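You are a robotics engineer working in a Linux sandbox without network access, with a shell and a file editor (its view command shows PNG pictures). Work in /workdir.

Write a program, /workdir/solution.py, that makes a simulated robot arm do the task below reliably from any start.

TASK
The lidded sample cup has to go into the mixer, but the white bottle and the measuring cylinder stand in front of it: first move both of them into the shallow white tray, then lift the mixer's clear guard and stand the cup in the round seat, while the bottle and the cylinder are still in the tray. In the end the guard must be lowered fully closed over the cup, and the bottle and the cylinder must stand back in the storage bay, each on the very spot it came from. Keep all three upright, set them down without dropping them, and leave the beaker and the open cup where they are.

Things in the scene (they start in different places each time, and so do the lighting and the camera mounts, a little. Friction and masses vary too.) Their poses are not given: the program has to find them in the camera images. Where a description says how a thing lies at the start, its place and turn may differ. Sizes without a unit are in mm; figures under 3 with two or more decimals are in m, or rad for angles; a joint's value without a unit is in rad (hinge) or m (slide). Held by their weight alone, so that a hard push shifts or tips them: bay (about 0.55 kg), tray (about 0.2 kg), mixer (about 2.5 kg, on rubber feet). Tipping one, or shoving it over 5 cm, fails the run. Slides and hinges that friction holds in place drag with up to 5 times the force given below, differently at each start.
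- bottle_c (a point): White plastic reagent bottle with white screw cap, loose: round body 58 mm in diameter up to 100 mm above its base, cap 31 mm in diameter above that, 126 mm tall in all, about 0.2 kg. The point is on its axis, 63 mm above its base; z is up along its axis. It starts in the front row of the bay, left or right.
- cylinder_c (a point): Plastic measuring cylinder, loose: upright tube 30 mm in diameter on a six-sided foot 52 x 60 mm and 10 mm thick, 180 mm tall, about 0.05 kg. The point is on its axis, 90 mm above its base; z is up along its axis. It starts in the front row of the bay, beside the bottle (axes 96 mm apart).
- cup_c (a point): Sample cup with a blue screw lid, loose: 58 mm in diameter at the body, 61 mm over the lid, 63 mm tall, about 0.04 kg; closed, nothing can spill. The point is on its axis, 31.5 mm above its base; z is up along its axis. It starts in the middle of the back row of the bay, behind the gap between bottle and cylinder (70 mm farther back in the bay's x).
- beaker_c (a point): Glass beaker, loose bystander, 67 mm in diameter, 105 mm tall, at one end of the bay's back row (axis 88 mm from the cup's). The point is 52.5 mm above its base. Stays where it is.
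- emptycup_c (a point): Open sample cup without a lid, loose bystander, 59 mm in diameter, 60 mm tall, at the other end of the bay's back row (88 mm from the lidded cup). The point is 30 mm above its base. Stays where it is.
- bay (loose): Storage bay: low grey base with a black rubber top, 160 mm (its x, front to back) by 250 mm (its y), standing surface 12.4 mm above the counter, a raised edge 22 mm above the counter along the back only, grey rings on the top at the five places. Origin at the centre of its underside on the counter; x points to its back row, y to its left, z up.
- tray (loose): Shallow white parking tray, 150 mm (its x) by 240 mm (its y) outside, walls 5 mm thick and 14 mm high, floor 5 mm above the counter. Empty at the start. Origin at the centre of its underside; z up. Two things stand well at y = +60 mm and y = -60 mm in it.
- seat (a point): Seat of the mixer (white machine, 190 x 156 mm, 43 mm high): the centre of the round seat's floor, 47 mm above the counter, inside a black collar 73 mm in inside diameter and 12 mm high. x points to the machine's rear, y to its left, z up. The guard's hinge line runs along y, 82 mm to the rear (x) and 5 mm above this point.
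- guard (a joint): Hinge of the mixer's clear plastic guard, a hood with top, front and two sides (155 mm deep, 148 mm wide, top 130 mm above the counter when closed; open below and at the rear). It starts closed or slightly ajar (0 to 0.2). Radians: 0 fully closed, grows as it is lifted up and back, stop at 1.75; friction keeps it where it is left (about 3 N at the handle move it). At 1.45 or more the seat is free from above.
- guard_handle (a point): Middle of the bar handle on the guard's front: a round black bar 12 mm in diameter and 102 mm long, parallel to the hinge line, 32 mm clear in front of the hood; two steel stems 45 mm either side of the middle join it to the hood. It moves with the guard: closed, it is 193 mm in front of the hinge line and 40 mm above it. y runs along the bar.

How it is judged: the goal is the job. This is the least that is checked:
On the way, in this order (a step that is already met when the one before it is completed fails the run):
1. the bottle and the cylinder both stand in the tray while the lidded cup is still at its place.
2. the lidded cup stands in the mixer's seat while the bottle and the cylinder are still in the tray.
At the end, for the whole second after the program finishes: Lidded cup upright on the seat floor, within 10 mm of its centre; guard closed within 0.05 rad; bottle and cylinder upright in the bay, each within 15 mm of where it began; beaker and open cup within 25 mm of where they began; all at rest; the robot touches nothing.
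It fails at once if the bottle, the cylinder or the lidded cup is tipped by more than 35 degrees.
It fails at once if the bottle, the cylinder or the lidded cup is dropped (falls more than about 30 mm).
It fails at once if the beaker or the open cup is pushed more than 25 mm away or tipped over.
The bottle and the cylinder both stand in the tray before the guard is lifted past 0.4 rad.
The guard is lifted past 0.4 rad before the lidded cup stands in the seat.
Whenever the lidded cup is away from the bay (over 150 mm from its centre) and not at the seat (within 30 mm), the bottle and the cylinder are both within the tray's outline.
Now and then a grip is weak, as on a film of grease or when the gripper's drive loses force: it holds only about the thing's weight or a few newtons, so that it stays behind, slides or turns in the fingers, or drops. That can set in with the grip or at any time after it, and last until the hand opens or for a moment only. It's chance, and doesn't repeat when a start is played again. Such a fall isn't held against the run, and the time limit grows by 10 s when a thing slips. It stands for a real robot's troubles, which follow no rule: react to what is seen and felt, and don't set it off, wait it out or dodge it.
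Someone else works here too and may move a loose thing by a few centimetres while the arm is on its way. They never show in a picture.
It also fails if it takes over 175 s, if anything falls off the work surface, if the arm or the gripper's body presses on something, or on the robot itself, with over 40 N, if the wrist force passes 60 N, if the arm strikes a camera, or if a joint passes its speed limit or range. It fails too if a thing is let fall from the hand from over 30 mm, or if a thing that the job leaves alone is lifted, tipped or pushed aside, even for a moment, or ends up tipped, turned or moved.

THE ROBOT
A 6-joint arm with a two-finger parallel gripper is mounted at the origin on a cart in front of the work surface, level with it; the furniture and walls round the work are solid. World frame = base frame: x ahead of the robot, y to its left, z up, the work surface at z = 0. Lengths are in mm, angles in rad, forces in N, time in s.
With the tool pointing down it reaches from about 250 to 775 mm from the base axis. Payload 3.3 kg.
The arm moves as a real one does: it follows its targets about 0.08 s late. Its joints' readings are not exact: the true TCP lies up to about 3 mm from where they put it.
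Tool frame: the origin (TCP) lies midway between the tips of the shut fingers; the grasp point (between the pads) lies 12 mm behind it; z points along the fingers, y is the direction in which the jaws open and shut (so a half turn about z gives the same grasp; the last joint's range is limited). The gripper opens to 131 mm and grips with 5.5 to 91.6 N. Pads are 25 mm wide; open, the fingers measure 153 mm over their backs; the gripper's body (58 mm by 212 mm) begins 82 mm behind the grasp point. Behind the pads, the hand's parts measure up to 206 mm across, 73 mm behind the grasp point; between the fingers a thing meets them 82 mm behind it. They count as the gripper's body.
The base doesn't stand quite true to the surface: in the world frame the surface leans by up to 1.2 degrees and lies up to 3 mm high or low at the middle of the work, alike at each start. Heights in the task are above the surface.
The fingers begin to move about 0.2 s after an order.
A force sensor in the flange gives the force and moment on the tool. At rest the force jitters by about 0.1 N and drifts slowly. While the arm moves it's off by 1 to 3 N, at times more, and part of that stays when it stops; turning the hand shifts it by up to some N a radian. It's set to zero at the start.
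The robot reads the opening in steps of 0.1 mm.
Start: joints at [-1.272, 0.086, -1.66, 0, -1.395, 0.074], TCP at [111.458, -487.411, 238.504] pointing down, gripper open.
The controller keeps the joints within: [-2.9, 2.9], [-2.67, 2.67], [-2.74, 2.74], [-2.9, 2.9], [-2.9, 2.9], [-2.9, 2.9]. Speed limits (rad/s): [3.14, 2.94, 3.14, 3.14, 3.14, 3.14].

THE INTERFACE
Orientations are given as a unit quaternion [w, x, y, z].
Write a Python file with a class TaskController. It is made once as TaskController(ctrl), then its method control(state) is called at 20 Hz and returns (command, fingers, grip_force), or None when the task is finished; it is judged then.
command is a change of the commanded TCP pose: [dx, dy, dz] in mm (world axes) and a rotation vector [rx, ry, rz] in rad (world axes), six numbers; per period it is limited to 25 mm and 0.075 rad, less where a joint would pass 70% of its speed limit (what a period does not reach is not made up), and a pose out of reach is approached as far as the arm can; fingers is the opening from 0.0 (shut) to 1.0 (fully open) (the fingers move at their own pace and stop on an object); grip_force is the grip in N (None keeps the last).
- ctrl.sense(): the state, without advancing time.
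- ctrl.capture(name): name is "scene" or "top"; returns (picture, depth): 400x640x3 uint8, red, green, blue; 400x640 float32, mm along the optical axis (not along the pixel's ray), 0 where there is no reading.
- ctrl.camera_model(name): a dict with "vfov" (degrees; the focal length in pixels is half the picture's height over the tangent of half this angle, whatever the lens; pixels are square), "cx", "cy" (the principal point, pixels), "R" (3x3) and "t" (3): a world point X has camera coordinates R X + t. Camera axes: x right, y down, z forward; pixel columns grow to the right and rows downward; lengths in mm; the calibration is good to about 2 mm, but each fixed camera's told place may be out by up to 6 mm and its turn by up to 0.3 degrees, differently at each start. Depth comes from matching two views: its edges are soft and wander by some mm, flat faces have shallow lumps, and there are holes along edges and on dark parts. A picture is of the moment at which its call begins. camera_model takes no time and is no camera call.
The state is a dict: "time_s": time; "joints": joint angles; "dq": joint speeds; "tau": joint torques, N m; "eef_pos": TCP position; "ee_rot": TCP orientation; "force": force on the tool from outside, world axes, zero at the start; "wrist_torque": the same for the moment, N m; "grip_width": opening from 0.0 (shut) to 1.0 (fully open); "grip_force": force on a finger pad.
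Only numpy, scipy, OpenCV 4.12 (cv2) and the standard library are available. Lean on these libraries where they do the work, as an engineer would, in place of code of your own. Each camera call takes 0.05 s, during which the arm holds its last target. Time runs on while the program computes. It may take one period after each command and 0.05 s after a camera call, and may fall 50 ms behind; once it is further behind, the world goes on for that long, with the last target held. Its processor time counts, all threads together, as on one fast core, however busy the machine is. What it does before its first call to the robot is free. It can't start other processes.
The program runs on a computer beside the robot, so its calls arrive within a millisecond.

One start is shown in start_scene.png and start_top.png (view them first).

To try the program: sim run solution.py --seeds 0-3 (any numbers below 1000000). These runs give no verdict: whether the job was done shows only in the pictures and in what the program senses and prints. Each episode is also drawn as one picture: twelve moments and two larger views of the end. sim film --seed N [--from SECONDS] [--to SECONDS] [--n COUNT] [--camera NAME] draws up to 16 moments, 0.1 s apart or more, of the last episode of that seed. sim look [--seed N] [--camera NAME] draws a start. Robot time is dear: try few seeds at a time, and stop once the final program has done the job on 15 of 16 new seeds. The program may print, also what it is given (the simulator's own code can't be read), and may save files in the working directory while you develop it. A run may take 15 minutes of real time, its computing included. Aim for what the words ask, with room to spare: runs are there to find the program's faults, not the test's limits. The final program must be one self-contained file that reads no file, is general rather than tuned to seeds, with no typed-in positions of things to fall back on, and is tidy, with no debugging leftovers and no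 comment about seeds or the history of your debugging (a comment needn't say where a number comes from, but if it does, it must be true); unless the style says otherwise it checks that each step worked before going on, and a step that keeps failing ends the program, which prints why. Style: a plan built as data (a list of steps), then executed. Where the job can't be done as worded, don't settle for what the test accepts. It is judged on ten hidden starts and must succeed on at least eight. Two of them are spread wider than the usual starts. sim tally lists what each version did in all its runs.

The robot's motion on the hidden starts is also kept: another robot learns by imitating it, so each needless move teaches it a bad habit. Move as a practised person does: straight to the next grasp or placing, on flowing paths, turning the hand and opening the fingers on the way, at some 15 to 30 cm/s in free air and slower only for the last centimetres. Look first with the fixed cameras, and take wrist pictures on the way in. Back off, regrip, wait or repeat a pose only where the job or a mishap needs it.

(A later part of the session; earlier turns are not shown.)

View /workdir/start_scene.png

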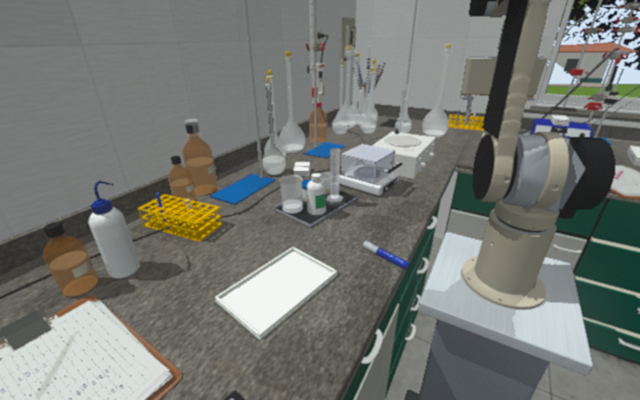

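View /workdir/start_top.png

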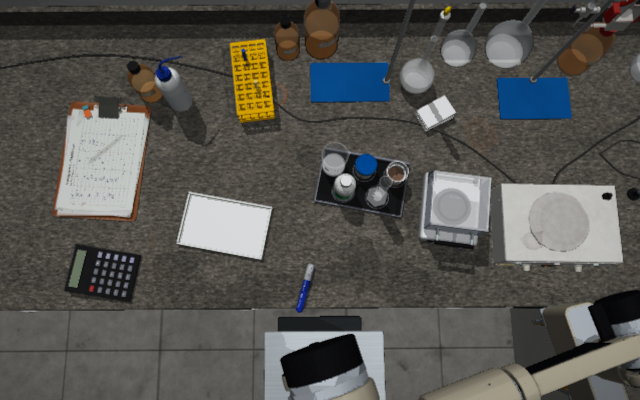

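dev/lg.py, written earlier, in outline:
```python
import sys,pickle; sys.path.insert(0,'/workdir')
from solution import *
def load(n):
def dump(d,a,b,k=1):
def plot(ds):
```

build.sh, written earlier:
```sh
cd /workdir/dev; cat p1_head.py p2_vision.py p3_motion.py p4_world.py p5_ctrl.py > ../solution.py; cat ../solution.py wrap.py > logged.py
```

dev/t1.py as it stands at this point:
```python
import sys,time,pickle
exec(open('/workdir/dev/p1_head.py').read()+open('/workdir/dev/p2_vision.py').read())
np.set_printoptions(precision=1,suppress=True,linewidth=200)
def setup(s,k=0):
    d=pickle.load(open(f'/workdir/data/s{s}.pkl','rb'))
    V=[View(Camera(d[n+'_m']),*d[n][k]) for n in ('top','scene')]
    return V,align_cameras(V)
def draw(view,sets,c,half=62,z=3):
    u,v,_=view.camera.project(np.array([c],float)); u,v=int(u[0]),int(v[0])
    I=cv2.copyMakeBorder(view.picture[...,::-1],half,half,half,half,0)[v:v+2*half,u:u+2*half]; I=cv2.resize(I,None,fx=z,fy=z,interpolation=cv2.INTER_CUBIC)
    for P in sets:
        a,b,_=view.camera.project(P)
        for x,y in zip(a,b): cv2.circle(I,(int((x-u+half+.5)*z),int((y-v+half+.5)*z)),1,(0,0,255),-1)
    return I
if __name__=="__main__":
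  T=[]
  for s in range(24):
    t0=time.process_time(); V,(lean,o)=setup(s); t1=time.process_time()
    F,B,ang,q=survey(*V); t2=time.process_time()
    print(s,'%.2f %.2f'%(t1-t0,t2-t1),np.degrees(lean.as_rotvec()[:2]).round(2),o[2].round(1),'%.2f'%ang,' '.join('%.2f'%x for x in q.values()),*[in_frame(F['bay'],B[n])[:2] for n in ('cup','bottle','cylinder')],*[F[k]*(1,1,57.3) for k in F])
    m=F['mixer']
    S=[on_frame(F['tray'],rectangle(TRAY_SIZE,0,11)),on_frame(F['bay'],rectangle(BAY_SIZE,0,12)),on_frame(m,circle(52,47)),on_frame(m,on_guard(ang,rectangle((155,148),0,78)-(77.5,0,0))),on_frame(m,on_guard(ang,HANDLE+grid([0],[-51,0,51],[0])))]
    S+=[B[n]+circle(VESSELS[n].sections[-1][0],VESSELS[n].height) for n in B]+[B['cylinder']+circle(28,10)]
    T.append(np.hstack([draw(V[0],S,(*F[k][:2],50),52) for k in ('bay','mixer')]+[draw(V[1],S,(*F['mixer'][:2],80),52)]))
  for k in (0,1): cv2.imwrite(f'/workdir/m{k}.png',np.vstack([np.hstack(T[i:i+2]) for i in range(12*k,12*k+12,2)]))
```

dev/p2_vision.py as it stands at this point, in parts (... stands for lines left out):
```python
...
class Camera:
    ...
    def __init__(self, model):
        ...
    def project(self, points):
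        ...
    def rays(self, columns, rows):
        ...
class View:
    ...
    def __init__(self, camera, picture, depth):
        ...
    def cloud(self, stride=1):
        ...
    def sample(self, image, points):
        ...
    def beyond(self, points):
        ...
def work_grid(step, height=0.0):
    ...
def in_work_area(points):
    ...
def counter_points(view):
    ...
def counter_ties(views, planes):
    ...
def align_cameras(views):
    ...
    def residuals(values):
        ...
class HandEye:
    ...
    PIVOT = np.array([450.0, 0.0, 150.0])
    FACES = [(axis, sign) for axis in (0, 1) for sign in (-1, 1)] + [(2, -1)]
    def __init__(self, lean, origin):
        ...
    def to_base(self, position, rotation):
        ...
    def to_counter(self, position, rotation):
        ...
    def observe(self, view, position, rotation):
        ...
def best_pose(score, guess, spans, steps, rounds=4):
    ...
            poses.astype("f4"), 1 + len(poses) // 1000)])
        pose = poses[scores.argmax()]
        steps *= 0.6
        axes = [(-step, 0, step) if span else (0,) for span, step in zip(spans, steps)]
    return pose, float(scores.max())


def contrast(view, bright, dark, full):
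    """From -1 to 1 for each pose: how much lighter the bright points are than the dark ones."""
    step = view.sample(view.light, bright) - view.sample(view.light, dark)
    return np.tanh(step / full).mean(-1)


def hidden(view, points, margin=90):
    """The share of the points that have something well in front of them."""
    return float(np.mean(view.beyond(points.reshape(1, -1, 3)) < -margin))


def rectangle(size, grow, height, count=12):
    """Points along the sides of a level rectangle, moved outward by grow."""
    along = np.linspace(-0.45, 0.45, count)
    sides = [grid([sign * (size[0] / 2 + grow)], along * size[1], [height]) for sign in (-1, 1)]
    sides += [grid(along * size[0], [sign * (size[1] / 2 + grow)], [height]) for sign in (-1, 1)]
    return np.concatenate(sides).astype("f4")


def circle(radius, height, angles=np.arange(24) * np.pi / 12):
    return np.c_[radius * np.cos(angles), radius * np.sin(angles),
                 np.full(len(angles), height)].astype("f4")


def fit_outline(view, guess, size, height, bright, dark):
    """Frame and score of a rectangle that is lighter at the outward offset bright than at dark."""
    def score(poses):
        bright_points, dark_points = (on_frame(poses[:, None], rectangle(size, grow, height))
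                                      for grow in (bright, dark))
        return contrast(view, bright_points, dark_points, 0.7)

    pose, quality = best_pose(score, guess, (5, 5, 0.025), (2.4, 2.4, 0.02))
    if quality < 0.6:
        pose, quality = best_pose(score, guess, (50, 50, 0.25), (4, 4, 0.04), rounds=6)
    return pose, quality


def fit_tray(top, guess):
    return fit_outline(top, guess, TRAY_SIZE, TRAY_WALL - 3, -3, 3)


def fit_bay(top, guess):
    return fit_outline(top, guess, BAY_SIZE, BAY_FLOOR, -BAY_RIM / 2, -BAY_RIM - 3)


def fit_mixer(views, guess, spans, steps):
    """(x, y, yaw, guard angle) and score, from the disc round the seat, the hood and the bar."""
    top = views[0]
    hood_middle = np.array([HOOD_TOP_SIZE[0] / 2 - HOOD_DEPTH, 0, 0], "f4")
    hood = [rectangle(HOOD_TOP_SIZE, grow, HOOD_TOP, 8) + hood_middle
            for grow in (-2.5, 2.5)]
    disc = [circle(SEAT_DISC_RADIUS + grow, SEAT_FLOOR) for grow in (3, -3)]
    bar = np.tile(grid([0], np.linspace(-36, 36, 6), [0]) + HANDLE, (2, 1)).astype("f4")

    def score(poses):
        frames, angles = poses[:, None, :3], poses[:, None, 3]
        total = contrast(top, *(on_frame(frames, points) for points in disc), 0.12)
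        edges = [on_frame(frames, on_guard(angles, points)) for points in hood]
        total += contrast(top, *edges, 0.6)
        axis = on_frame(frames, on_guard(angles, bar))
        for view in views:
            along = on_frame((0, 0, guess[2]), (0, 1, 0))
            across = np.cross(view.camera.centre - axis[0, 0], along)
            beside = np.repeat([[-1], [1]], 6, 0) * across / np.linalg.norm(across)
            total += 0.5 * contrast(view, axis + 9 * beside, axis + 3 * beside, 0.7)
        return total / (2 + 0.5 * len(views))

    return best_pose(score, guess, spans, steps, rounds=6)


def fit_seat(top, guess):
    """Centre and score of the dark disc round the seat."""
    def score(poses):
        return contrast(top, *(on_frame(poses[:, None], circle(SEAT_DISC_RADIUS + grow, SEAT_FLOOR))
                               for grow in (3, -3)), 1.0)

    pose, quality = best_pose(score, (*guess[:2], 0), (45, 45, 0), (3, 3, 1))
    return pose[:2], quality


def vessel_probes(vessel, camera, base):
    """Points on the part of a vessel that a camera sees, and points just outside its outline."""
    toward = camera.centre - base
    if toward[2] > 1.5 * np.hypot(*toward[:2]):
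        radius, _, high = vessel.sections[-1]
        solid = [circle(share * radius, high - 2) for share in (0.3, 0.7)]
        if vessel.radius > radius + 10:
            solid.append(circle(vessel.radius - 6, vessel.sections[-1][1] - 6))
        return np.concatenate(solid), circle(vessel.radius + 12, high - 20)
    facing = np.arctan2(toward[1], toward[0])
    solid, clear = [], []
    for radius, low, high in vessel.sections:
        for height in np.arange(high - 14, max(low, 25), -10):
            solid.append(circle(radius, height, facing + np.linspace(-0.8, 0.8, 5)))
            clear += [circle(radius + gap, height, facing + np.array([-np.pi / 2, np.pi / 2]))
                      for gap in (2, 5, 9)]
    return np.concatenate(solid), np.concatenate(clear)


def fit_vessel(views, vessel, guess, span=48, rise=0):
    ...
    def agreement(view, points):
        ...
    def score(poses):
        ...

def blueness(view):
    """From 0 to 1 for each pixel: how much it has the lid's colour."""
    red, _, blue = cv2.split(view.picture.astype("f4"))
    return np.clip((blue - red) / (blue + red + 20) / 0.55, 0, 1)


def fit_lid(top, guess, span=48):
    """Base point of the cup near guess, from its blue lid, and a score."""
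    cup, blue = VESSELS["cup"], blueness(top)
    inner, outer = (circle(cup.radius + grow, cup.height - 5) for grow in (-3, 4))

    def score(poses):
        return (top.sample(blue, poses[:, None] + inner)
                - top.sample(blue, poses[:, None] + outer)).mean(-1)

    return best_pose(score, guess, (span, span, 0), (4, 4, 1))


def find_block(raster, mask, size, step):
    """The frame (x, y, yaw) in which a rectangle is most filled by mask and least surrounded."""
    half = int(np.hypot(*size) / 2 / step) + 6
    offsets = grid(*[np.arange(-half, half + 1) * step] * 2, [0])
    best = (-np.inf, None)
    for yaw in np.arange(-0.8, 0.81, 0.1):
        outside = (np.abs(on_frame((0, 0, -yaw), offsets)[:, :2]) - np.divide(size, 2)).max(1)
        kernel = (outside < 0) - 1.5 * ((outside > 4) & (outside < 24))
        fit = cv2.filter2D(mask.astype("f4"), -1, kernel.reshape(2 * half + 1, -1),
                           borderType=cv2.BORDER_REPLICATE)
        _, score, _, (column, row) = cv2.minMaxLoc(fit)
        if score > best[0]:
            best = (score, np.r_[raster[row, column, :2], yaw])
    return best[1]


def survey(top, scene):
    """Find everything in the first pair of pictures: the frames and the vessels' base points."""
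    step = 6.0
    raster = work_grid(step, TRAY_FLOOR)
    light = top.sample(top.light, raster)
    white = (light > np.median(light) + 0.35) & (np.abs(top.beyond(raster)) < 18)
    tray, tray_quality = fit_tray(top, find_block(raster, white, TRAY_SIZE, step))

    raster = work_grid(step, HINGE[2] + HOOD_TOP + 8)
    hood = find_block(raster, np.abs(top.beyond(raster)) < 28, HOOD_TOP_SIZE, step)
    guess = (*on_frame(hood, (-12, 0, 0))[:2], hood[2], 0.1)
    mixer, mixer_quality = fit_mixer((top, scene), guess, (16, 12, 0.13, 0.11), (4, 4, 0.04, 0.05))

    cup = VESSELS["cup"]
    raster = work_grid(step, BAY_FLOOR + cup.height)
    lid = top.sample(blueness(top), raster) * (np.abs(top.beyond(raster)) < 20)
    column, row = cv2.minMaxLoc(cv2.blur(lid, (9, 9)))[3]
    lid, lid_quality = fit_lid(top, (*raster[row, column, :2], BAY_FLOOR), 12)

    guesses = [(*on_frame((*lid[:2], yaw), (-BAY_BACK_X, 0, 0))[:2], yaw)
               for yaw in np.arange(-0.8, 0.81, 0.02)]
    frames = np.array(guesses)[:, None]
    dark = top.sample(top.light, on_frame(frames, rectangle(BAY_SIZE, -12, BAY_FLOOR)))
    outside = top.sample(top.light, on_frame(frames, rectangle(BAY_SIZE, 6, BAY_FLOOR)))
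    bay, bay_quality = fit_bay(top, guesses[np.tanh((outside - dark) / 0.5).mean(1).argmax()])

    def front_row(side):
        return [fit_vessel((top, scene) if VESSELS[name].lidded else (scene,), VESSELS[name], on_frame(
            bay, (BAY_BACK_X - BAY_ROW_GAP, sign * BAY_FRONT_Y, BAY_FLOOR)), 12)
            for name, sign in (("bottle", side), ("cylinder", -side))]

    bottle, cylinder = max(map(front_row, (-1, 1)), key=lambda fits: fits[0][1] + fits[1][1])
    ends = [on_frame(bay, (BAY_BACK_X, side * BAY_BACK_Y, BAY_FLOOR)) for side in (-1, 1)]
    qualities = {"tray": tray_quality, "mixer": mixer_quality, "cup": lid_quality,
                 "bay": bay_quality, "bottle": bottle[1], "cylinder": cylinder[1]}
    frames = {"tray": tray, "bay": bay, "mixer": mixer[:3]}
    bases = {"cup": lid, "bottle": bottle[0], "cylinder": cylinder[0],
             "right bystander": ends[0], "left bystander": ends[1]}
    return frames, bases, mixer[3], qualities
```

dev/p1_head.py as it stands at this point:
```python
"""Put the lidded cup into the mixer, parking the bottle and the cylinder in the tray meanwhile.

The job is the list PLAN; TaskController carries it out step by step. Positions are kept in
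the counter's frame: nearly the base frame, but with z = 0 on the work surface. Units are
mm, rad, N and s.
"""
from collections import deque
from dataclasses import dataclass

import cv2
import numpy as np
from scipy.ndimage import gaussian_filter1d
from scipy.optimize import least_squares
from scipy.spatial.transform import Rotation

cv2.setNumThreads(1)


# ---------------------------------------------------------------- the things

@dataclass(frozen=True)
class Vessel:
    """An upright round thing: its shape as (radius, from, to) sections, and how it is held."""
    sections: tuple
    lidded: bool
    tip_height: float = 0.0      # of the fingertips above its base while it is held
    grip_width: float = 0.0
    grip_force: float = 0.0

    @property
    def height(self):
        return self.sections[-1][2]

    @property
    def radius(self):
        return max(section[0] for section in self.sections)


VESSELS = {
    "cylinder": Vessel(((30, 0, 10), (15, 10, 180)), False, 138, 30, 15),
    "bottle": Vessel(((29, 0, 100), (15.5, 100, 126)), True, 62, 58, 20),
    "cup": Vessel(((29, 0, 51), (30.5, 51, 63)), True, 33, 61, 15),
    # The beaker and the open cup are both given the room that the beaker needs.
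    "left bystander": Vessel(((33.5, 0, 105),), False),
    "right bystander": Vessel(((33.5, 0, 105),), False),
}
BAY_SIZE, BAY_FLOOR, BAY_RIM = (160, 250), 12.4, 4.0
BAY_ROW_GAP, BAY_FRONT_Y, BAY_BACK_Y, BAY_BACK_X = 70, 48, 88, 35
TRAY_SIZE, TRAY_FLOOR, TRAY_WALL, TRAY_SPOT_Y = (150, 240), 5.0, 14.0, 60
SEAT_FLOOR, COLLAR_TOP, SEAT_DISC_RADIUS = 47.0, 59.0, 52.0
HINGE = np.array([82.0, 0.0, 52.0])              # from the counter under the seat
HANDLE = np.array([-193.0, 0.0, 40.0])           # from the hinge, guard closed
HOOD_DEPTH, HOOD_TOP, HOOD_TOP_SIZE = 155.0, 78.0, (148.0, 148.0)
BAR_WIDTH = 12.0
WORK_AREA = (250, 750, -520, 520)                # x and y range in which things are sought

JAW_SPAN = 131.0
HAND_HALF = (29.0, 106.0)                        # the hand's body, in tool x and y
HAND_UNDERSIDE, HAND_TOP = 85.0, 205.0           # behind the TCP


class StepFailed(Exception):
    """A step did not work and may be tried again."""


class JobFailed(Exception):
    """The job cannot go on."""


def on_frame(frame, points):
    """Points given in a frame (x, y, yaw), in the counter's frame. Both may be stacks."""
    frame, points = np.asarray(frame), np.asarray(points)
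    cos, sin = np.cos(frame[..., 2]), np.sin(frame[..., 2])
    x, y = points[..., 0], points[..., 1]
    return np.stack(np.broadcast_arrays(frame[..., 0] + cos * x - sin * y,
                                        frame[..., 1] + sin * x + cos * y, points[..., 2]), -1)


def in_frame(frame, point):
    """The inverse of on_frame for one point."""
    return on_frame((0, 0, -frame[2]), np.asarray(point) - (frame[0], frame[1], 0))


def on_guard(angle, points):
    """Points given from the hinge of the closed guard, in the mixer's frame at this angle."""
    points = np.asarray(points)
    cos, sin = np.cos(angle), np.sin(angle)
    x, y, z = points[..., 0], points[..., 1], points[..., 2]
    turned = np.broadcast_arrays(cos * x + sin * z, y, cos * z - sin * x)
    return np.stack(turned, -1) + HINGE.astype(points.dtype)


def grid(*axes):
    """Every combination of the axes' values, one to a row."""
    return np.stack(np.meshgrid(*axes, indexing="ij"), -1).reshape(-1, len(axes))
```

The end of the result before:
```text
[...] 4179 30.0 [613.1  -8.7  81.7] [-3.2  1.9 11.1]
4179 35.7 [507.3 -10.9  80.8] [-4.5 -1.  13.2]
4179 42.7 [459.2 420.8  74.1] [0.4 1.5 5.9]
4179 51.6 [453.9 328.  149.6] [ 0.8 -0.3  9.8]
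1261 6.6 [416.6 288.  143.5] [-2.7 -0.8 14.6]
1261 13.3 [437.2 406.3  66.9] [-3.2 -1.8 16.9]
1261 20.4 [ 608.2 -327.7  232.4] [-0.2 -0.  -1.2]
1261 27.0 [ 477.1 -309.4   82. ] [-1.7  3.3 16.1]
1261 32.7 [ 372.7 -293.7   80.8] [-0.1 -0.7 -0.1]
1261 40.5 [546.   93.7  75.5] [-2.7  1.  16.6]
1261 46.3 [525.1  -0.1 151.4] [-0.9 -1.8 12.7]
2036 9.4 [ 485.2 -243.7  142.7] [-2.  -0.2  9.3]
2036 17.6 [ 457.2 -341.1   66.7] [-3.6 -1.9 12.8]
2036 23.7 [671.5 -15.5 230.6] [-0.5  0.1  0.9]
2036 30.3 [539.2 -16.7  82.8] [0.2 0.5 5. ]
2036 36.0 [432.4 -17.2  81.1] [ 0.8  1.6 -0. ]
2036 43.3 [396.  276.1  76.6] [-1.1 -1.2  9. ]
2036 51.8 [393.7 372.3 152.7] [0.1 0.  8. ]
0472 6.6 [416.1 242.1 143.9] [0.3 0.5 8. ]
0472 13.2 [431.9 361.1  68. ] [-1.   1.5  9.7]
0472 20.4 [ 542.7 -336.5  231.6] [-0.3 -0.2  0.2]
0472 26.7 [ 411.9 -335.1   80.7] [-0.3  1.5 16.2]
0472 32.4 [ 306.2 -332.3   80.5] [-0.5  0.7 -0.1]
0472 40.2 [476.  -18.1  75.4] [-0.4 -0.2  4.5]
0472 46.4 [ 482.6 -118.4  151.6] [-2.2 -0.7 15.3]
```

```bash
cd /workdir/dev; python3 - <<'E'
t=open('p2_vision.py').read()
a=t.index('def hidden('); b=t.index('def rectangle')
t=t[:a]+t[b:]
a=t.index('def contrast('); b=t.index('def rectangle')
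t=t[:a]+'''def contrast(view, bright, dark, full, cover=None, image=None):
    """From -1 to 1 for each pose: how much lighter the bright points are than the dark ones.

    Points with something more than cover in front of them count for nothing.
    """
    image = view.light if image is None else image
    steps = np.tanh((view.sample(image, bright) - view.sample(image, dark)) / full)
    if cover:
        steps[view.beyond(bright) < -cover] = 0
    return steps.mean(-1)


'''+t[b:]
a=t.index('def fit_outline'); b=t.index('def fit_mixer')
t=t[:a]+'''def silhouette(camera, frame, inner, outer, low, high):
    """Put pairs of points on a low body's outline: at its foot on the near side, else its top."""
    toward = in_frame(frame, camera.centre) - inner
    near = ((outer - inner) * toward).sum(1) > 0
    inner[:, 2] = outer[:, 2] = np.where(near, low, high)
    return inner, outer


def tray_score(view, guess):
    """A score for frames of the tray: it is lighter than the counter round it."""
    inner, outer = silhouette(view.camera, guess, rectangle(TRAY_SIZE, -4, 0),
                              rectangle(TRAY_SIZE, 4, 0), 0, TRAY_WALL)
    return lambda poses: contrast(view, on_frame(poses[:, None], inner),
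                                  on_frame(poses[:, None], outer), 0.6, cover=45)


def bay_score(view, guess):
    """A score for frames of the bay: its rim is lighter than its black top."""
    rim, top = (rectangle(BAY_SIZE, grow, BAY_FLOOR) for grow in (-BAY_RIM / 2, -BAY_RIM - 3))
    return lambda poses: contrast(view, on_frame(poses[:, None], rim),
                                  on_frame(poses[:, None], top), 0.4, cover=45)


def seat_score(view, guess):
    """A score for frames of the mixer: the disc round the seat is darker than the housing."""
    outer, inner = (circle(SEAT_DISC_RADIUS + grow, SEAT_FLOOR) for grow in (3, -3))
    return lambda poses: contrast(view, on_frame(poses[:, None], outer),
                                  on_frame(poses[:, None], inner), 0.8, cover=45)


def lid_score(view, guess):
    """A score for base points of the cup: its lid is blue."""
    radius, low, high = VESSELS["cup"].sections[-1]
    inner, outer = silhouette(view.camera, (*guess[:2], 0), circle(radius - 4, 0),
                              circle(radius + 4, 0), low, high)
    blue = blueness(view)
    return lambda poses: contrast(view, poses[:, None] + inner, poses[:, None] + outer, 0.8,
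                                  image=blue)


def fit_frame(score, guess):
    return best_pose(score, guess, (48, 48, 0.13), (4, 4, 0.04), rounds=6)


'''+t[b:]
a=t.index('def fit_seat'); b=t.index('def vessel_probes')
t=t[:a]+'''def fit_guard(view, mixer):
    """The guard's angle, from the depth of the hood's faces, and how well they fit."""
    depths, widths = np.linspace(-145, -25, 7), np.linspace(-62, 62, 5)
    heights = np.linspace(8, HOOD_TOP - 8, 5)
    side = np.sign(in_frame(mixer, view.camera.centre)[1]) * HOOD_TOP_SIZE[1] / 2
    faces = np.concatenate([grid(depths, widths, [HOOD_TOP]), grid([-HOOD_DEPTH], widths, heights),
                            grid(depths, [side], heights)])

    def score(poses):
        gap = np.nan_to_num(view.beyond(on_frame(mixer, on_guard(poses, faces))), nan=-999)
        return (1 / (1 + (gap / 6) ** 2) - (gap > 20)).mean(-1)

    pose, quality = best_pose(score, [0.85], [0.95], [0.03])
    return pose[0], quality


'''+t[b:]
a=t.index('def fit_lid'); b=t.index('def find_block')
t=t[:a]+t[b:]
t=t.replace('''    tray, tray_quality = fit_tray(top, find_block(raster, white, TRAY_SIZE, step))''','''    guess = find_block(raster, white, TRAY_SIZE, step)
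    tray, tray_quality = fit_frame(tray_score(top, guess), guess)''')
t=t.replace('''    lid, lid_quality = fit_lid(top, (*raster[row, column, :2], BAY_FLOOR), 12)''','''    guess = (*raster[row, column, :2], BAY_FLOOR)
    lid, lid_quality = best_pose(lid_score(top, guess), guess, (12, 12, 0), (3, 3, 1))''')
t=t.replace('''    bay, bay_quality = fit_bay(top, guesses[np.tanh((outside - dark) / 0.5).mean(1).argmax()])''','''    guess = guesses[np.tanh((outside - dark) / 0.5).mean(1).argmax()]
    bay, bay_quality = best_pose(bay_score(top, guess), guess, (10, 10, 0.11), (2, 2, 0.02))''')
open('p2_vision.py','w').write(t)
t=open('p1_head.py').read().replace("True, 33, 61, 15)","True, 33, 58, 15)")
open('p1_head.py','w').write(t)
E
sh build.sh; cat > t4.py <<'E'
from lg import *
import time
def views(d):
    C={n:Camera(m) for n,m in d['models'].items()}
    V=[View(C[c],I,D) for c,_,I,D in d['pics']]; he=HandEye(*align_cameras(V[:2]))
    return V,he
if __name__=="__main__":
 for n in sys.argv[1:]:
    d=load(n); V,he=views(d); F,B,ang,q=survey(*V[:2]); print(n,ang,q)
    T=np.array([l['st']['time_s'] for l in d['L']])
    for v,(c,st,_,_) in zip(V,d['pics']):
        l=d['L'][abs(T-st['time_s']).argmin()]; o='%5.1f %5s '%(st['time_s'],c); t0=time.process_time()
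        for k,sc in (('tray',tray_score),('bay',bay_score),('mixer',seat_score)):
            s=sc(v,F[k]); p,qq=best_pose(s,F[k],(48,48,0),(3,3,1)); o+='%5.1f %5.1f %.2f/%.2f | '%(*(p-F[k])[:2],qq,s(F[k][None])[0])
        held=l['op']==0 and l['st']['grip_width']*131>50 and 22<st['time_s']<31
        b=B['cup'] if st['time_s']<27.1 else on_frame(F['mixer'],(0,0,47))
        if held: b=l['tcp']-(0,0,33)
        s=lid_score(v,b); p,qq=best_pose(s,b,(40,40,0),(3,3,1)); o+='cup%s %5.1f %5.1f %.2f/%.2f | '%('H'[:held],*(p-b)[:2],qq,s(b[None])[0])
        o+='g %.2f: %.2f q%.2f'%(l['guard'],*fit_guard(v,F['mixer']))
        print(o,'%.3f'%(time.process_time()-t0))
E
OMP_NUM_THREADS=1 python3 t4.py 1261 2036 4179
```

```text
1261 0.13632000000000005 {'tray': 0.8884546160697937, 'mixer': 0.6688650250434875, 'cup': 0.8328096270561218, 'bay': 0.6445603370666504, 'bottle': 0.9514575600624084, 'cylinder': 0.9391181468963623}
  0.0   top   0.0   0.0 0.89/0.89 |   0.0   0.0 0.64/0.64 | -19.4  21.6 0.11/0.00 | cup   0.0   0.0 0.83/0.83 | g 0.14: 0.14 q0.66 0.013
  0.1 scene  -1.1  -2.6 0.77/0.73 |  -0.7   0.7 0.48/0.47 | -15.0  20.4 0.16/0.11 | cup  -1.4   3.0 0.20/0.19 | g 0.14: 0.13 q0.59 0.013
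  2.0   top   0.0   0.0 0.89/0.89 |   0.0  -0.3 0.62/0.61 |  18.0  17.2 0.13/0.01 | cup   0.0   0.0 0.83/0.83 | g 0.14: 0.14 q0.36 0.013
  2.2 scene  -0.4  -2.3 0.77/0.73 |  -1.1   0.7 0.48/0.46 |  -0.8   5.1 0.12/0.10 | cup  -1.5   3.0 0.20/0.19 | g 0.14: 0.12 q0.63 0.013
  2.6 scene  -0.4  -2.3 0.77/0.73 |  -1.1   0.7 0.48/0.46 |  -0.3   2.6 0.12/0.11 | cup  -1.2   3.3 0.20/0.19 | g 0.14: 0.11 q0.61 0.013
  4.7   top  -1.2   0.4 0.89/0.87 |   0.0   0.0 0.40/0.40 | -19.2  21.3 0.13/0.00 | cup   0.0   0.0 0.83/0.83 | g 0.14: 0.15 q0.56 0.013
  5.5 scene  -1.1  -2.6 0.68/0.65 |   0.7   1.9 0.44/0.41 | -15.4  21.0 0.16/0.11 | cup   0.3   2.7 0.10/0.08 | g 0.14: 0.13 q0.56 0.013
  6.7   top  18.6  -9.9 0.40/0.08 |  -0.4  -0.6 0.60/0.57 | -19.5  21.4 0.11/0.00 | cup   0.0   0.0 0.83/0.83 | g 0.14: 0.14 q0.64 0.013
  7.6   top  16.2 -11.1 0.42/0.08 |  -0.3  -0.4 0.62/0.62 | -19.8  22.4 0.11/0.00 | cup   0.0   0.0 0.83/0.83 | g 0.14: 0.15 q0.61 0.013
  7.7   top  13.8  -7.8 0.55/0.11 |   0.0   0.0 0.62/0.62 | -19.5  22.2 0.12/0.00 | cup   0.0   0.0 0.83/0.83 | g 0.14: 0.14 q0.64 0.013
  8.1 scene  15.4 -11.0 0.69/0.11 |   0.0   1.6 0.39/0.37 | -15.3  22.0 0.16/0.11 | cup  -1.4   3.0 0.21/0.20 | g 0.14: 0.12 q0.63 0.013
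  8.7 scene  15.0 -10.6 0.68/0.10 |   0.4   1.6 0.41/0.39 | -16.7  19.3 0.16/0.11 | cup  -1.8   2.9 0.22/0.21 | g 0.14: 0.12 q0.65 0.014
  8.8 scene  15.0 -10.8 0.68/0.10 |   0.6   2.0 0.40/0.38 | -16.8  19.3 0.16/0.12 | cup  -1.4   3.0 0.21/0.20 | g 0.14: 0.12 q0.59 0.013
  8.9   top  17.4  -7.8 0.72/0.11 |   0.0   0.0 0.47/0.47 | -19.9  22.2 0.11/0.00 | cup   8.6  38.0 0.04/0.02 | g 0.14: 0.16 q0.66 0.013
  9.1 scene  15.0 -10.6 0.68/0.11 |   0.4   1.8 0.40/0.38 | -15.0  20.4 0.16/0.12 | cup  -1.4   3.0 0.21/0.20 | g 0.14: 0.12 q0.60 0.013
 11.2   top  17.4  -9.4 0.62/0.08 |  -0.3  -0.6 0.54/0.53 | -51.9  16.2 0.20/0.00 | cup   0.0   0.0 0.84/0.84 | g 0.14: 0.14 q0.62 0.014
 12.1 scene  14.4 -10.8 0.61/0.05 |   0.3   2.3 0.30/0.29 | -15.0  20.4 0.16/0.12 | cup  -1.4   0.7 0.42/0.42 | g 0.14: 0.13 q0.61 0.013
 13.3   top  15.4  -8.7 0.60/0.05 |   0.0   0.0 0.63/0.63 | -19.2  21.3 0.12/0.00 | cup   0.0   0.0 0.83/0.83 | g 0.14: 0.14 q0.53 0.013
 16.2   top  16.1  -9.0 0.82/0.14 |   0.0   0.0 0.63/0.63 | -19.0  21.3 0.12/0.00 | cup   0.0   0.0 0.83/0.83 | g 0.14: 0.14 q0.65 0.014
 16.4 scene  15.7 -10.9 0.63/0.07 |   0.6   1.6 0.41/0.39 |  -4.4  10.8 0.15/0.11 | cup  -0.4   1.1 0.71/0.71 | g 0.14: 0.15 q0.57 0.013
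 16.9 scene  15.0 -10.8 0.63/0.07 |   0.8   1.6 0.41/0.38 | -16.8  17.7 0.15/0.11 | cup  -0.7   0.7 0.71/0.71 | g 0.14: 0.12 q0.63 0.013
 20.5   top  15.9  -7.6 0.84/0.16 |   0.0  -0.3 0.64/0.64 |  46.8 -40.9 0.24/0.08 | cup   0.0   0.0 0.83/0.83 | g 1.62: 1.55 q0.09 0.014
 21.8   top  17.3  -9.6 0.82/0.14 |   0.0  -0.6 0.61/0.61 |   3.4   0.0 0.81/0.64 | cup   0.0   0.0 0.83/0.83 | g 1.62: 1.62 q0.16 0.015
 22.1 scene  15.0 -10.8 0.63/0.06 |   0.8   1.6 0.41/0.38 |   7.2  -5.6 0.45/0.37 | cup  -0.7   0.7 0.71/0.70 | g 1.62: 1.59 q0.38 0.014
 22.6 scene  13.9 -10.9 0.62/0.07 |   0.6   1.8 0.38/0.36 |   6.6  -6.7 0.47/0.38 | cup  -0.7  -0.4 0.71/0.71 | g 1.62: 1.59 q0.45 0.014
 25.1   top  16.1  -9.0 0.82/0.13 |  -1.2  -3.7 0.48/0.41 |   3.8   0.4 0.83/0.67 | cupH   0.5  -2.7 0.21/0.20 | g 1.62: 1.61 q0.19 0.014
 25.9 scene  15.0 -10.8 0.63/0.06 |   0.3   1.4 0.44/0.43 |   6.0  -6.7 0.51/0.43 | cupH   0.0  10.0 0.27/0.20 | g 1.62: 1.58 q0.41 0.015
 27.0   top  18.0  -8.6 0.85/0.16 |   0.0   0.0 0.64/0.64 |   6.0  -1.5 0.25/0.18 | cup  -6.0 -30.4 0.01/0.00 | g 1.62: 1.66 q0.01 0.014
 27.4   top  17.2  -9.6 0.82/0.14 |  -0.3  -0.4 0.66/0.66 |   3.6   0.0 0.25/0.18 | cup -38.7 -33.7 0.16/0.09 | g 1.62: 1.64 q0.02 0.014
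 27.9 scene  15.0 -10.6 0.63/0.06 |   1.1   2.0 0.45/0.42 |   3.0  -1.2 0.43/0.35 | cup   2.6   2.2 0.48/0.44 | g 1.62: 1.59 q0.46 0.015
 29.0 scene  15.3 -10.8 0.64/0.06 |   0.3   1.8 0.45/0.43 |   3.3  -0.6 0.42/0.35 | cup   3.0   0.0 0.57/0.52 | g 1.62: 1.58 q0.48 0.013
 32.7   top  17.3  -9.6 0.82/0.13 |  -1.1  -0.4 0.63/0.62 | -29.6  24.0 0.18/0.03 | cup  -0.3  -3.0 0.08/0.06 | g 0.00: 0.02 q0.36 0.013
 35.3   top  16.0  -7.6 0.20/0.00 |  -0.3  -0.4 0.67/0.67 | -17.0  23.4 0.13/0.00 | cup   1.6  -3.0 0.10/0.08 | g 0.00: 0.03 q0.65 0.014
 35.6 scene  15.0 -10.8 0.64/0.06 |   0.6   1.6 0.45/0.42 | -18.0  33.0 0.12/0.00 | cup   3.0   1.6 0.07/0.06 | g 0.00: 0.01 q0.63 0.015
 36.0 scene  15.0 -10.6 0.63/0.11 |   1.1   2.2 0.36/0.34 | -18.0  33.0 0.12/0.00 | cup   1.9   0.8 0.06/0.06 | g 0.00: 0.00 q0.67 0.014
 36.1 scene  15.0 -10.9 0.65/0.07 |   0.8   2.2 0.34/0.33 | -18.0  33.7 0.12/0.00 | cup   1.8   0.7 0.06/0.06 | g 0.00: 0.03 q0.62 0.013
 36.2   top  16.4 -10.8 0.63/0.07 |  -0.3  -0.4 0.64/0.64 | -17.2  24.4 0.14/0.00 | cup   1.8  -3.0 0.10/0.09 | g 0.00: 0.03 q0.58 0.014
 36.4 scene  13.9 -10.9 0.66/0.04 |   0.7   2.3 0.37/0.36 | -17.4  35.1 0.12/0.00 | cup   2.7   1.4 0.06/0.06 | g 0.00: 0.00 q0.62 0.014
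 38.6   top  13.6  -8.7 0.58/0.10 |  -0.8   0.0 0.62/0.62 | -17.0  24.0 0.14/0.00 | cup   1.8  -2.6 0.10/0.08 | g 0.00: 0.04 q0.54 0.013
 39.4 scene  15.0 -10.6 0.68/0.10 |   0.0   1.4 0.39/0.38 | -18.0  33.6 0.12/0.00 | cup   2.3  -1.5 0.06/0.06 | g 0.00: 0.00 q0.61 0.013
 40.5   top  17.3  -9.0 0.88/0.11 |  -0.4  -0.6 0.38/0.37 | -16.6  24.0 0.14/0.00 | cup   1.5  -3.0 0.10/0.09 | g 0.00: 0.03 q0.68 0.014
 41.4   top  17.2  -8.6 0.83/0.11 |  -0.7   1.1 0.42/0.40 | -17.2  24.4 0.14/0.00 | cup   1.5  -3.0 0.10/0.09 | g 0.00: 0.03 q0.63 0.015
 41.7 scene  15.4 -11.0 0.68/0.10 |  -0.8   0.7 0.39/0.38 | -18.0  33.7 0.12/0.01 | cup   2.6  -0.8 0.06/0.06 | g 0.00: 0.01 q0.65 0.015
 42.1 scene  15.0 -10.6 0.69/0.10 |   0.4   1.8 0.40/0.38 | -18.0  33.7 0.12/0.00 | cup   1.4  -1.9 0.06/0.06 | g 0.00: 0.03 q0.64 0.014
 42.2 scene  15.4 -10.5 0.69/0.11 |   0.4   1.2 0.40/0.39 | -17.4  34.5 0.13/0.01 | cup   3.4   1.5 0.06/0.06 | g 0.00: 0.01 q0.62 0.014
 42.4   top  16.2 -10.8 0.48/0.08 |   0.0   0.0 0.66/0.66 | -17.0  24.0 0.14/0.00 | cup   1.4  -3.0 0.10/0.09 | g 0.00: 0.04 q0.57 0.014
 42.5 scene  15.4 -10.8 0.69/0.10 |  -0.8   1.8 0.40/0.39 | -18.4  33.8 0.12/0.00 | cup   2.6   2.2 0.06/0.06 | g 0.00: 0.00 q0.61 0.014
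 44.5   top  15.6  -6.8 0.18/-0.00 |  -0.3  -0.6 0.66/0.65 | -17.3  23.6 0.13/0.00 | cup   1.8  -2.7 0.10/0.09 | g 0.00: 0.03 q0.52 0.014
 45.2 scene  15.4 -11.0 0.76/0.10 |  -0.4   1.2 0.45/0.44 | -27.0 -33.0 0.11/0.00 | cup   1.8  -2.1 0.06/0.06 | g 0.00: 0.01 q0.63 0.013
 46.4   top  17.3  -9.0 0.89/0.12 |   0.4   0.0 0.39/0.38 | -15.3  13.2 0.10/0.00 | cup   1.4  -2.6 0.10/0.09 | g 0.00: 0.03 q0.58 0.013
 47.6   top  16.9  -9.0 0.89/0.12 |   0.0  -0.6 0.49/0.48 | -22.5 -31.0 0.10/0.00 | cup   1.8  -1.9 0.10/0.09 | g 0.00: 0.03 q0.60 0.014
 47.6 scene  15.4 -11.0 0.76/0.10 |  -0.7   0.7 0.47/0.46 | -26.3 -33.0 0.12/0.01 | cup   3.0   1.8 0.06/0.06 | g 0.00: 0.03 q0.63 0.014
2036 0.04153280000000001 {'tray': 0.8754542469978333, 'mixer': 0.6107324957847595, 'cup': 0.8207282423973083, 'bay': 0.6968919634819031, 'bottle': 0.955115020275116, 'cylinder': 0.951668918132782}
  0.0   top   0.0   0.0 0.88/0.88 |   0.0   0.0 0.70/0.70 | -22.6   9.0 0.14/0.00 | cup   0.0   0.0 0.82/0.82 | g 0.04: 0.05 q0.29 0.014
  0.1 scene   4.4 -15.8 0.31/0.20 |   0.6   2.3 0.48/0.45 | -22.1  27.3 0.13/0.02 | cup  -1.5   1.2 0.57/0.54 | g 0.04: 0.04 q0.72 0.014
  3.0   top   0.0   0.0 0.88/0.88 |  -0.8  -1.1 0.18/0.14 | -22.4  12.2 0.13/0.00 | cup   0.0   0.0 0.82/0.82 | g 0.04: 0.05 q0.35 0.014
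  3.2 scene   4.6 -16.4 0.30/0.18 |   0.4   2.2 0.48/0.47 | -21.7  27.6 0.14/0.03 | cup  -1.5   1.5 0.58/0.54 | g 0.04: 0.04 q0.58 0.014
  3.7 scene   4.4 -16.2 0.32/0.21 |   0.0   2.2 0.46/0.44 | -21.0  26.3 0.12/0.01 | cup  -2.0   1.4 0.55/0.52 | g 0.04: 0.03 q0.39 0.015
  7.3   top   0.0   0.0 0.88/0.88 |   0.0   0.0 0.72/0.72 | -11.7 -15.4 0.08/0.01 | cup   0.3   0.0 0.82/0.82 | g 0.04: 0.08 q0.09 0.013
  8.2 scene  -9.8  -0.7 0.24/0.08 |   0.6   2.3 0.49/0.46 | -21.0  27.7 0.14/0.02 | cup  -1.5   1.4 0.82/0.79 | g 0.04: 0.04 q0.72 0.011
  9.4   top -11.7  21.8 0.58/0.04 |   0.0   0.0 0.73/0.73 | -22.9   6.4 0.14/0.00 | cup   0.6   0.0 0.82/0.82 | g 0.04: 0.04 q0.36 0.014
 11.5   top -12.3  21.3 0.86/0.01 |   0.0   0.0 0.61/0.61 | -19.9 -48.7 0.06/0.00 | cup   0.0   0.0 0.82/0.82 | g 0.04: 0.05 q0.33 0.014
 11.7 scene  -7.6   5.0 0.32/0.12 |   1.1   2.3 0.48/0.45 | -21.7  27.3 0.14/0.02 | cup  -1.5   1.0 0.82/0.79 | g 0.04: 0.03 q0.57 0.015
 12.1 scene  -7.9   5.1 0.30/0.11 |   0.7   2.3 0.48/0.44 | -21.8  25.8 0.13/0.04 | cup  -1.2   1.4 0.82/0.79 | g 0.04: 0.03 q0.34 0.019
 15.6   top -13.0  21.3 0.60/0.00 |   0.0   0.0 0.72/0.72 | -22.0  13.2 0.13/-0.06 | cup   0.0   0.0 0.82/0.82 | g 0.04: 0.06 q0.34 0.015
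 16.4 scene  -7.2   4.4 0.24/0.10 |   1.2   2.3 0.55/0.49 | -21.7  28.8 0.13/0.02 | cup  -1.5   1.0 0.82/0.79 | g 0.04: 0.04 q0.74 0.013
 17.6   top -12.6  22.1 0.57/-0.02 |   0.0   0.0 0.72/0.72 | -22.4  12.2 0.12/0.00 | cup   0.0   0.0 0.82/0.82 | g 0.04: 0.05 q0.42 0.013
 19.2   top -13.1  22.1 0.56/-0.03 |   0.0   0.0 0.72/0.72 | -22.1  38.3 0.12/0.00 | cup   0.0   0.0 0.83/0.83 | g 0.04: 0.05 q0.34 0.013
 19.5 scene -13.2 -31.1 0.24/0.07 |   1.1   2.3 0.54/0.49 | -22.2  28.0 0.14/0.03 | cup  -1.4   1.4 0.82/0.79 | g 0.04: 0.04 q0.71 0.014
 20.0 scene  -9.0   3.6 0.30/0.13 |   1.1   2.3 0.54/0.49 | -20.3  29.4 0.12/0.02 | cup  -1.5   1.0 0.82/0.79 | g 0.04: 0.03 q0.71 0.014
 23.7   top -12.0  21.4 0.84/0.01 |   0.3   0.0 0.72/0.72 |   3.0   1.1 0.54/0.43 | cup   0.0   0.0 0.82/0.82 | g 1.62: 1.63 q0.04 0.013
 25.1   top -12.6  21.3 0.86/0.01 |   0.7  -2.6 0.40/0.39 |   3.0   0.7 0.81/0.69 | cup   0.0   0.0 0.82/0.82 | g 1.62: 1.59 q0.18 0.013
 25.4 scene  -8.7   4.8 0.37/0.17 |   0.4   2.6 0.47/0.41 |   3.0   2.3 0.64/0.56 | cup  -1.4   0.7 0.82/0.80 | g 1.62: 1.59 q0.36 0.013
 25.9 scene  -8.7   4.4 0.37/0.16 |   1.4   2.3 0.54/0.49 |   3.6   1.9 0.56/0.45 | cup  -2.3   1.6 0.76/0.65 | g 1.62: 1.58 q0.00 0.013
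 28.5   top -12.3  21.3 0.86/0.01 |   0.0  -1.1 0.38/0.37 |   3.0   0.7 0.81/0.68 | cupH  -0.3  -3.0 0.28/0.27 | g 1.62: 1.60 q0.18 0.014
 29.3 scene  -8.7   4.8 0.37/0.16 |   1.1   2.2 0.61/0.55 |   2.6   2.7 0.56/0.47 | cupH  -3.4   8.4 0.36/0.25 | g 1.62: 1.61 q0.50 0.018
 30.3   top -12.3  21.3 0.86/0.01 |   0.0   0.0 0.73/0.73 |   3.7   0.3 0.33/0.25 | cup   1.9  -1.9 0.31/0.28 | g 1.62: 1.63 q0.15 0.014
 30.7   top -12.4  21.4 0.84/0.01 |   0.0   0.0 0.74/0.74 |   3.3  -1.5 0.33/0.24 | cup   2.3  -1.8 0.31/0.27 | g 1.62: 1.59 q0.18 0.014
 31.2 scene  -8.7   4.8 0.37/0.16 |   1.1   2.6 0.61/0.55 |   1.5   3.0 0.47/0.41 | cup   0.7   0.8 0.56/0.55 | g 1.62: 1.58 q0.48 0.013
 32.3 scene  -8.6   4.6 0.36/0.16 |   1.4   2.2 0.61/0.55 |   1.9   3.5 0.47/0.38 | cup   1.4   0.9 0.55/0.53 | g 1.62: 1.59 q0.49 0.013
 36.0   top -12.0  21.3 0.84/0.01 |   0.0   0.0 0.73/0.73 | -18.8  48.0 0.11/-0.01 | cup   0.0  -1.5 0.07/0.06 | g 0.00: 0.02 q0.23 0.014
 37.4   top -12.3  21.4 0.59/0.02 |   0.0   0.0 0.74/0.74 | -22.1  39.0 0.14/0.00 | cup   1.6  -1.5 0.11/0.10 | g 0.00: 0.02 q0.41 0.013
 37.7 scene -10.9   1.5 0.21/0.10 |   1.2   2.6 0.61/0.55 | -19.9  32.2 0.13/0.03 | cup   0.0   2.6 0.10/0.10 | g 0.00: 0.01 q0.74 0.013
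 38.1 scene  -8.6   5.0 0.23/0.10 |   1.4   2.2 0.61/0.55 | -20.0  31.8 0.14/0.02 | cup   0.0   2.0 0.10/0.10 | g 0.00: 0.01 q0.74 0.013
 41.6   top -12.3  21.4 0.86/0.01 |  -0.6   0.0 0.53/0.53 | -21.7  39.0 0.14/0.00 | cup   2.3  -2.0 0.12/0.10 | g 0.00: 0.01 q0.44 0.013
 42.4 scene  -7.8  10.9 0.25/0.08 |   1.0   2.1 0.54/0.52 | -27.0 -29.6 0.12/0.01 | cup -42.9 -42.9 0.00/0.00 | g 0.00: -0.07 q0.05 0.013
 43.4   top -12.3  21.3 0.86/0.01 |  -1.1   0.4 0.42/0.42 | -21.7  39.0 0.14/0.00 | cup   2.3  -2.0 0.11/0.10 | g 0.00: 0.02 q0.44 0.013
 45.3   top -12.6  21.3 0.86/0.01 |   0.0   0.0 0.74/0.74 |  39.0 -18.0 0.11/0.01 | cup  42.9 -33.6 0.04/0.01 | g 0.00: 0.03 q0.11 0.014
 45.6 scene  -7.9   4.9 0.30/0.11 |   1.1   2.3 0.56/0.52 |  36.4  29.6 0.09/0.03 | cup   0.0   2.6 0.10/0.09 | g 0.00: 0.00 q0.73 0.014
 46.0 scene  -9.0   7.6 0.27/0.06 |   1.4   2.3 0.56/0.52 | -19.8  32.3 0.13/0.02 | cup  -0.4   2.6 0.10/0.10 | g 0.00: 0.01 q0.73 0.013
 46.1 scene  -9.0   7.5 0.27/0.08 |   1.1   2.3 0.56/0.53 | -22.9  30.6 0.13/0.03 | cup  -0.4   2.6 0.10/0.10 | g 0.00: 0.01 q0.77 0.014
 46.2   top -11.7  21.7 0.60/-0.06 |   0.0   0.0 0.73/0.73 | -21.7  39.0 0.14/0.00 | cup   2.3  -2.0 0.11/0.10 | g 0.00: 0.02 q0.48 0.014
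 46.4 scene  -9.0   1.2 0.28/0.09 |   1.4   2.2 0.55/0.52 | -26.4 -45.3 0.15/0.02 | cup  -0.6   2.6 0.10/0.10 | g 0.00: 0.01 q0.71 0.014
 49.9   top -12.7  21.4 0.86/0.01 |  -0.3   0.0 0.55/0.55 | -21.7  39.0 0.14/0.00 | cup   2.3  -2.0 0.11/0.10 | g 0.00: 0.02 q0.38 0.013
 50.8 scene  -9.3   3.6 0.34/0.14 |   1.7   2.3 0.54/0.51 | -19.9  31.6 0.13/0.03 | cup -40.1  42.9 0.01/0.00 | g 0.00: -0.11 q0.16 0.013
 51.9   top -13.0  21.3 0.86/0.01 |   0.0   0.7 0.56/0.55 | -21.7  39.0 0.14/0.00 | cup   2.0  -2.0 0.11/0.10 | g 0.00: 0.02 q0.47 0.015
 53.1   top -12.8  21.3 0.86/0.01 |   0.0   0.3 0.54/0.54 | -21.6  39.3 0.14/0.00 | cup   1.6  -2.0 0.11/0.10 | g 0.00: 0.02 q0.46 0.014
 53.1 scene  -8.6   4.4 0.35/0.12 |   0.8   2.3 0.51/0.48 | -19.6  31.8 0.14/0.02 | cup  -0.3   3.0 0.10/0.09 | g 0.00: -0.00 q0.62 0.014
4179 0.12552000000000005 {'tray': 0.8663819432258606, 'mixer': 0.735841691493988, 'cup': 0.836495578289032, 'bay': 0.7144472002983093, 'bottle': 0.9394529461860657, 'cylinder': 0.9590383172035217}
  0.0   top   0.0   0.0 0.87/0.87 |   0.0   0.0 0.71/0.71 | -41.4 -29.4 0.15/0.00 | cup   0.0   0.0 0.84/0.84 | g 0.13: 0.11 q0.51 0.012
  0.1 scene   4.9 -12.8 0.31/0.25 |  -1.0   1.6 0.48/0.42 |  -3.4   4.1 0.15/0.07 | cup  -3.0   2.0 0.51/0.42 | g 0.13: 0.13 q0.66 0.013
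  2.9   top   0.0   0.0 0.87/0.87 |  -0.4  -1.9 0.44/0.39 | -42.0 -18.9 0.15/0.00 | cup  -0.3   0.3 0.84/0.84 | g 0.13: 0.13 q0.50 0.011
  3.2 scene   5.6  -6.0 0.27/0.21 |  -0.7   1.8 0.48/0.43 |  -3.4   4.1 0.15/0.07 | cup  -3.0   2.0 0.51/0.42 | g 0.13: 0.12 q0.61 0.011
  3.6 scene   4.0  -4.4 0.34/0.25 |  -1.1   1.6 0.47/0.41 |  -3.0   4.1 0.15/0.07 | cup  -3.0   2.0 0.51/0.42 | g 0.13: 0.11 q0.45 0.012
  7.0   top   0.0  -0.4 0.42/0.42 |   0.0   0.0 0.72/0.72 | -20.3 -44.3 0.23/0.03 | cup   0.0   0.4 0.84/0.84 | g 0.13: 0.12 q0.27 0.011
  7.8 scene   0.7   3.0 0.30/0.29 |   0.0   2.3 0.50/0.43 |  -3.0   3.7 0.15/0.07 | cup  -3.0   1.6 0.51/0.42 | g 0.13: 0.12 q0.64 0.013
  8.9   top  -0.3   1.4 0.58/0.57 |   0.0   0.0 0.70/0.70 |  27.3  46.9 0.11/0.00 | cup   0.0   0.6 0.84/0.84 | g 0.13: 0.14 q0.54 0.011
 11.6   top   0.0   0.0 0.83/0.83 |   0.7  -0.4 0.47/0.46 | -42.0 -26.6 0.13/0.00 | cup -39.0  34.1 0.03/0.01 | g 0.13: 0.11 q0.51 0.012
 11.9 scene   3.0 -18.0 0.31/0.26 |  -0.4   1.9 0.49/0.41 |  -4.1   3.5 0.16/0.07 | cup  -3.0   2.0 0.52/0.42 | g 0.13: 0.13 q0.50 0.011
 12.3 scene   4.5 -13.0 0.32/0.23 |   0.0   2.3 0.49/0.41 |  -3.0   3.7 0.15/0.07 | cup  -3.0   2.0 0.52/0.43 | g 0.13: 0.11 q0.55 0.012
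 15.8   top   0.0  -1.0 0.70/0.67 |   0.0  -0.3 0.71/0.69 |  28.0  47.6 0.12/0.00 | cup   0.0   0.3 0.83/0.83 | g 0.13: 0.11 q0.46 0.011
 16.6 scene   3.0  -3.0 0.33/0.29 |  -0.4   1.9 0.50/0.44 |  -3.0   3.7 0.15/0.07 | cup  -2.2   2.0 0.81/0.73 | g 0.13: 0.11 q0.68 0.011
 17.7   top  -1.0   0.6 0.45/0.40 |   0.0   0.0 0.71/0.71 | -42.3 -27.7 0.16/0.00 | cup   0.0   0.0 0.83/0.83 | g 0.13: 0.12 q0.49 0.011
 18.0   top  -1.1   1.1 0.46/0.45 |  -0.4   0.0 0.71/0.71 |  27.3  47.2 0.12/0.00 | cup  -0.3   0.6 0.84/0.83 | g 0.13: 0.12 q0.51 0.012
 18.8 scene   5.0   5.0 0.26/0.22 |  -0.7   2.0 0.50/0.43 |  -3.0   3.7 0.15/0.07 | cup  -2.2   2.0 0.81/0.73 | g 0.13: 0.12 q0.63 0.013
 19.5 scene   6.0  -5.4 0.25/0.19 |  -1.1   1.6 0.51/0.44 |  -3.0   3.7 0.15/0.07 | cup  -2.3   1.9 0.81/0.73 | g 0.13: 0.12 q0.67 0.012
 23.1   top   0.0   0.0 0.83/0.83 |  -0.4   0.0 0.72/0.72 |   3.6   3.0 0.47/0.32 | cup   0.0   0.6 0.83/0.83 | g 1.62: 1.61 q0.06 0.012
 24.7   top   0.0   0.4 0.83/0.83 |   0.0  -3.0 0.39/0.35 |   4.1   1.5 0.81/0.60 | cup   0.4   0.3 0.83/0.83 | g 1.62: 1.65 q0.13 0.012
 25.0 scene   5.3 -15.0 0.25/0.21 |  -0.7   2.0 0.50/0.43 |   4.1   2.3 0.58/0.44 | cup  -1.5   1.8 0.82/0.79 | g 1.62: 1.68 q0.20 0.011
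 25.4 scene   5.7 -15.0 0.25/0.21 |  -1.0   2.0 0.49/0.42 |   4.1   2.3 0.58/0.44 | cup  -3.0   2.0 0.79/0.64 | g 1.62: 1.60 q0.02 0.012
 28.2   top   0.0   0.7 0.83/0.82 |   0.6  -2.6 0.33/0.31 |   4.1   1.5 0.81/0.59 | cupH  -0.4  -1.1 0.32/0.31 | g 1.62: 1.62 q0.20 0.012
 29.0 scene   5.3 -14.5 0.26/0.21 |   0.4   1.9 0.52/0.44 |   1.9   2.9 0.54/0.45 | cupH  -3.0   9.7 0.32/0.22 | g 1.62: 1.60 q0.48 0.012
 30.1   top   0.0   0.0 0.83/0.83 |  -0.4   0.0 0.73/0.73 |   4.5   1.5 0.32/0.19 | cup   1.1  -1.9 0.36/0.34 | g 1.62: 1.62 q0.09 0.012
 30.4   top   0.0   0.0 0.83/0.83 |  -0.4   0.0 0.73/0.73 |   4.5   2.3 0.29/0.18 | cup   1.1  -1.8 0.37/0.35 | g 1.62: 1.62 q0.09 0.012
 30.9 scene   5.4 -15.1 0.25/0.21 |   0.4   2.0 0.55/0.49 |   3.0   2.4 0.49/0.39 | cup   0.8   2.6 0.56/0.53 | g 1.62: 1.61 q0.51 0.012
 32.1 scene   4.6 -13.2 0.25/0.20 |  -0.6   1.6 0.55/0.49 |   3.0   3.4 0.44/0.32 | cup   0.7   1.1 0.63/0.62 | g 1.62: 1.59 q0.53 0.014
 35.8   top   0.0   0.0 0.81/0.81 |  -0.3   0.0 0.74/0.73 |  27.4  47.6 0.11/-0.00 | cup  -0.6  -1.2 0.05/0.05 | g 0.00: 0.02 q0.29 0.013
 36.1   top   0.0   0.0 0.83/0.83 |  -0.4   0.0 0.73/0.73 |  15.4  48.0 0.12/-0.00 | cup  -0.3  -2.2 0.06/0.05 | g 0.00: -0.02 q0.28 0.012
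 36.8 scene   6.4 -15.8 0.24/0.18 |  -1.0   1.6 0.54/0.48 | -27.9 -40.3 0.12/0.02 | cup  -2.2   3.4 0.09/0.08 | g 0.00: -0.01 q0.65 0.013
 37.2 scene   5.7   3.3 0.25/0.20 |  -0.4   1.9 0.55/0.49 | -31.9   0.0 0.09/0.02 | cup  -2.5   3.7 0.09/0.08 | g 0.00: 0.00 q0.63 0.014
 40.7   top   0.0   0.7 0.83/0.82 |  -1.8  -0.4 0.32/0.29 | -30.0  49.0 0.15/0.00 | cup   1.2  -1.4 0.11/0.10 | g 0.00: 0.02 q0.43 0.013
 41.5 scene   4.8 -14.5 0.27/0.23 |  -0.7   1.6 0.52/0.46 | -31.9   9.8 0.10/0.02 | cup  -2.7   3.8 0.09/0.08 | g 0.00: -0.00 q0.53 0.013
 42.7   top   0.0   0.0 0.83/0.83 |  -0.4   2.3 0.54/0.53 | -31.2  48.7 0.16/0.00 | cup   1.4  -1.2 0.11/0.10 | g 0.00: 0.02 q0.40 0.013
 45.5   top  -0.4  -0.4 0.64/0.64 |  -0.4   0.0 0.72/0.72 |  51.3  -9.4 0.24/0.01 | cup   2.2  -2.6 0.05/0.03 | g 0.00: 0.11 q0.18 0.014
 45.8 scene   4.0   2.0 0.30/0.26 |   0.0   2.3 0.51/0.44 | -23.0 -43.2 0.11/0.02 | cup  -2.9   4.1 0.09/0.08 | g 0.00: -0.00 q0.64 0.013
 46.2 scene   0.4   0.7 0.28/0.28 |   0.0   2.3 0.51/0.44 | -25.1 -45.5 0.13/0.02 | cup  -3.6   3.6 0.09/0.08 | g 0.00: 0.01 q0.62 0.013
 49.6   top   0.0   0.0 0.87/0.87 |   0.4  -2.4 0.47/0.44 |  27.3  47.7 0.11/0.00 | cup   1.2  -0.7 0.11/0.10 | g 0.00: 0.04 q0.40 0.014
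 50.4 scene   4.0  -6.8 0.29/0.25 |  -1.0   1.6 0.46/0.41 | -33.0   1.8 0.09/0.02 | cup  -3.0   3.8 0.09/0.09 | g 0.00: -0.00 q0.33 0.013
 51.7   top   0.0   0.0 0.87/0.87 |  -1.0   1.9 0.40/0.38 | -31.4  49.1 0.16/0.00 | cup   1.2  -0.7 0.11/0.10 | g 0.00: 0.02 q0.43 0.014
 52.9   top   0.0   0.0 0.87/0.87 |   0.0   1.0 0.48/0.47 | -32.0  49.5 0.16/0.00 | cup   1.0  -0.7 0.11/0.10 | g 0.00: 0.02 q0.48 0.013
 52.9 scene   4.4  -6.8 0.29/0.25 |  -0.6   2.0 0.49/0.43 | -33.4  16.2 0.10/0.02 | cup   0.0   3.0 0.09/0.08 | g 0.00: 0.00 q0.49 0.013
```

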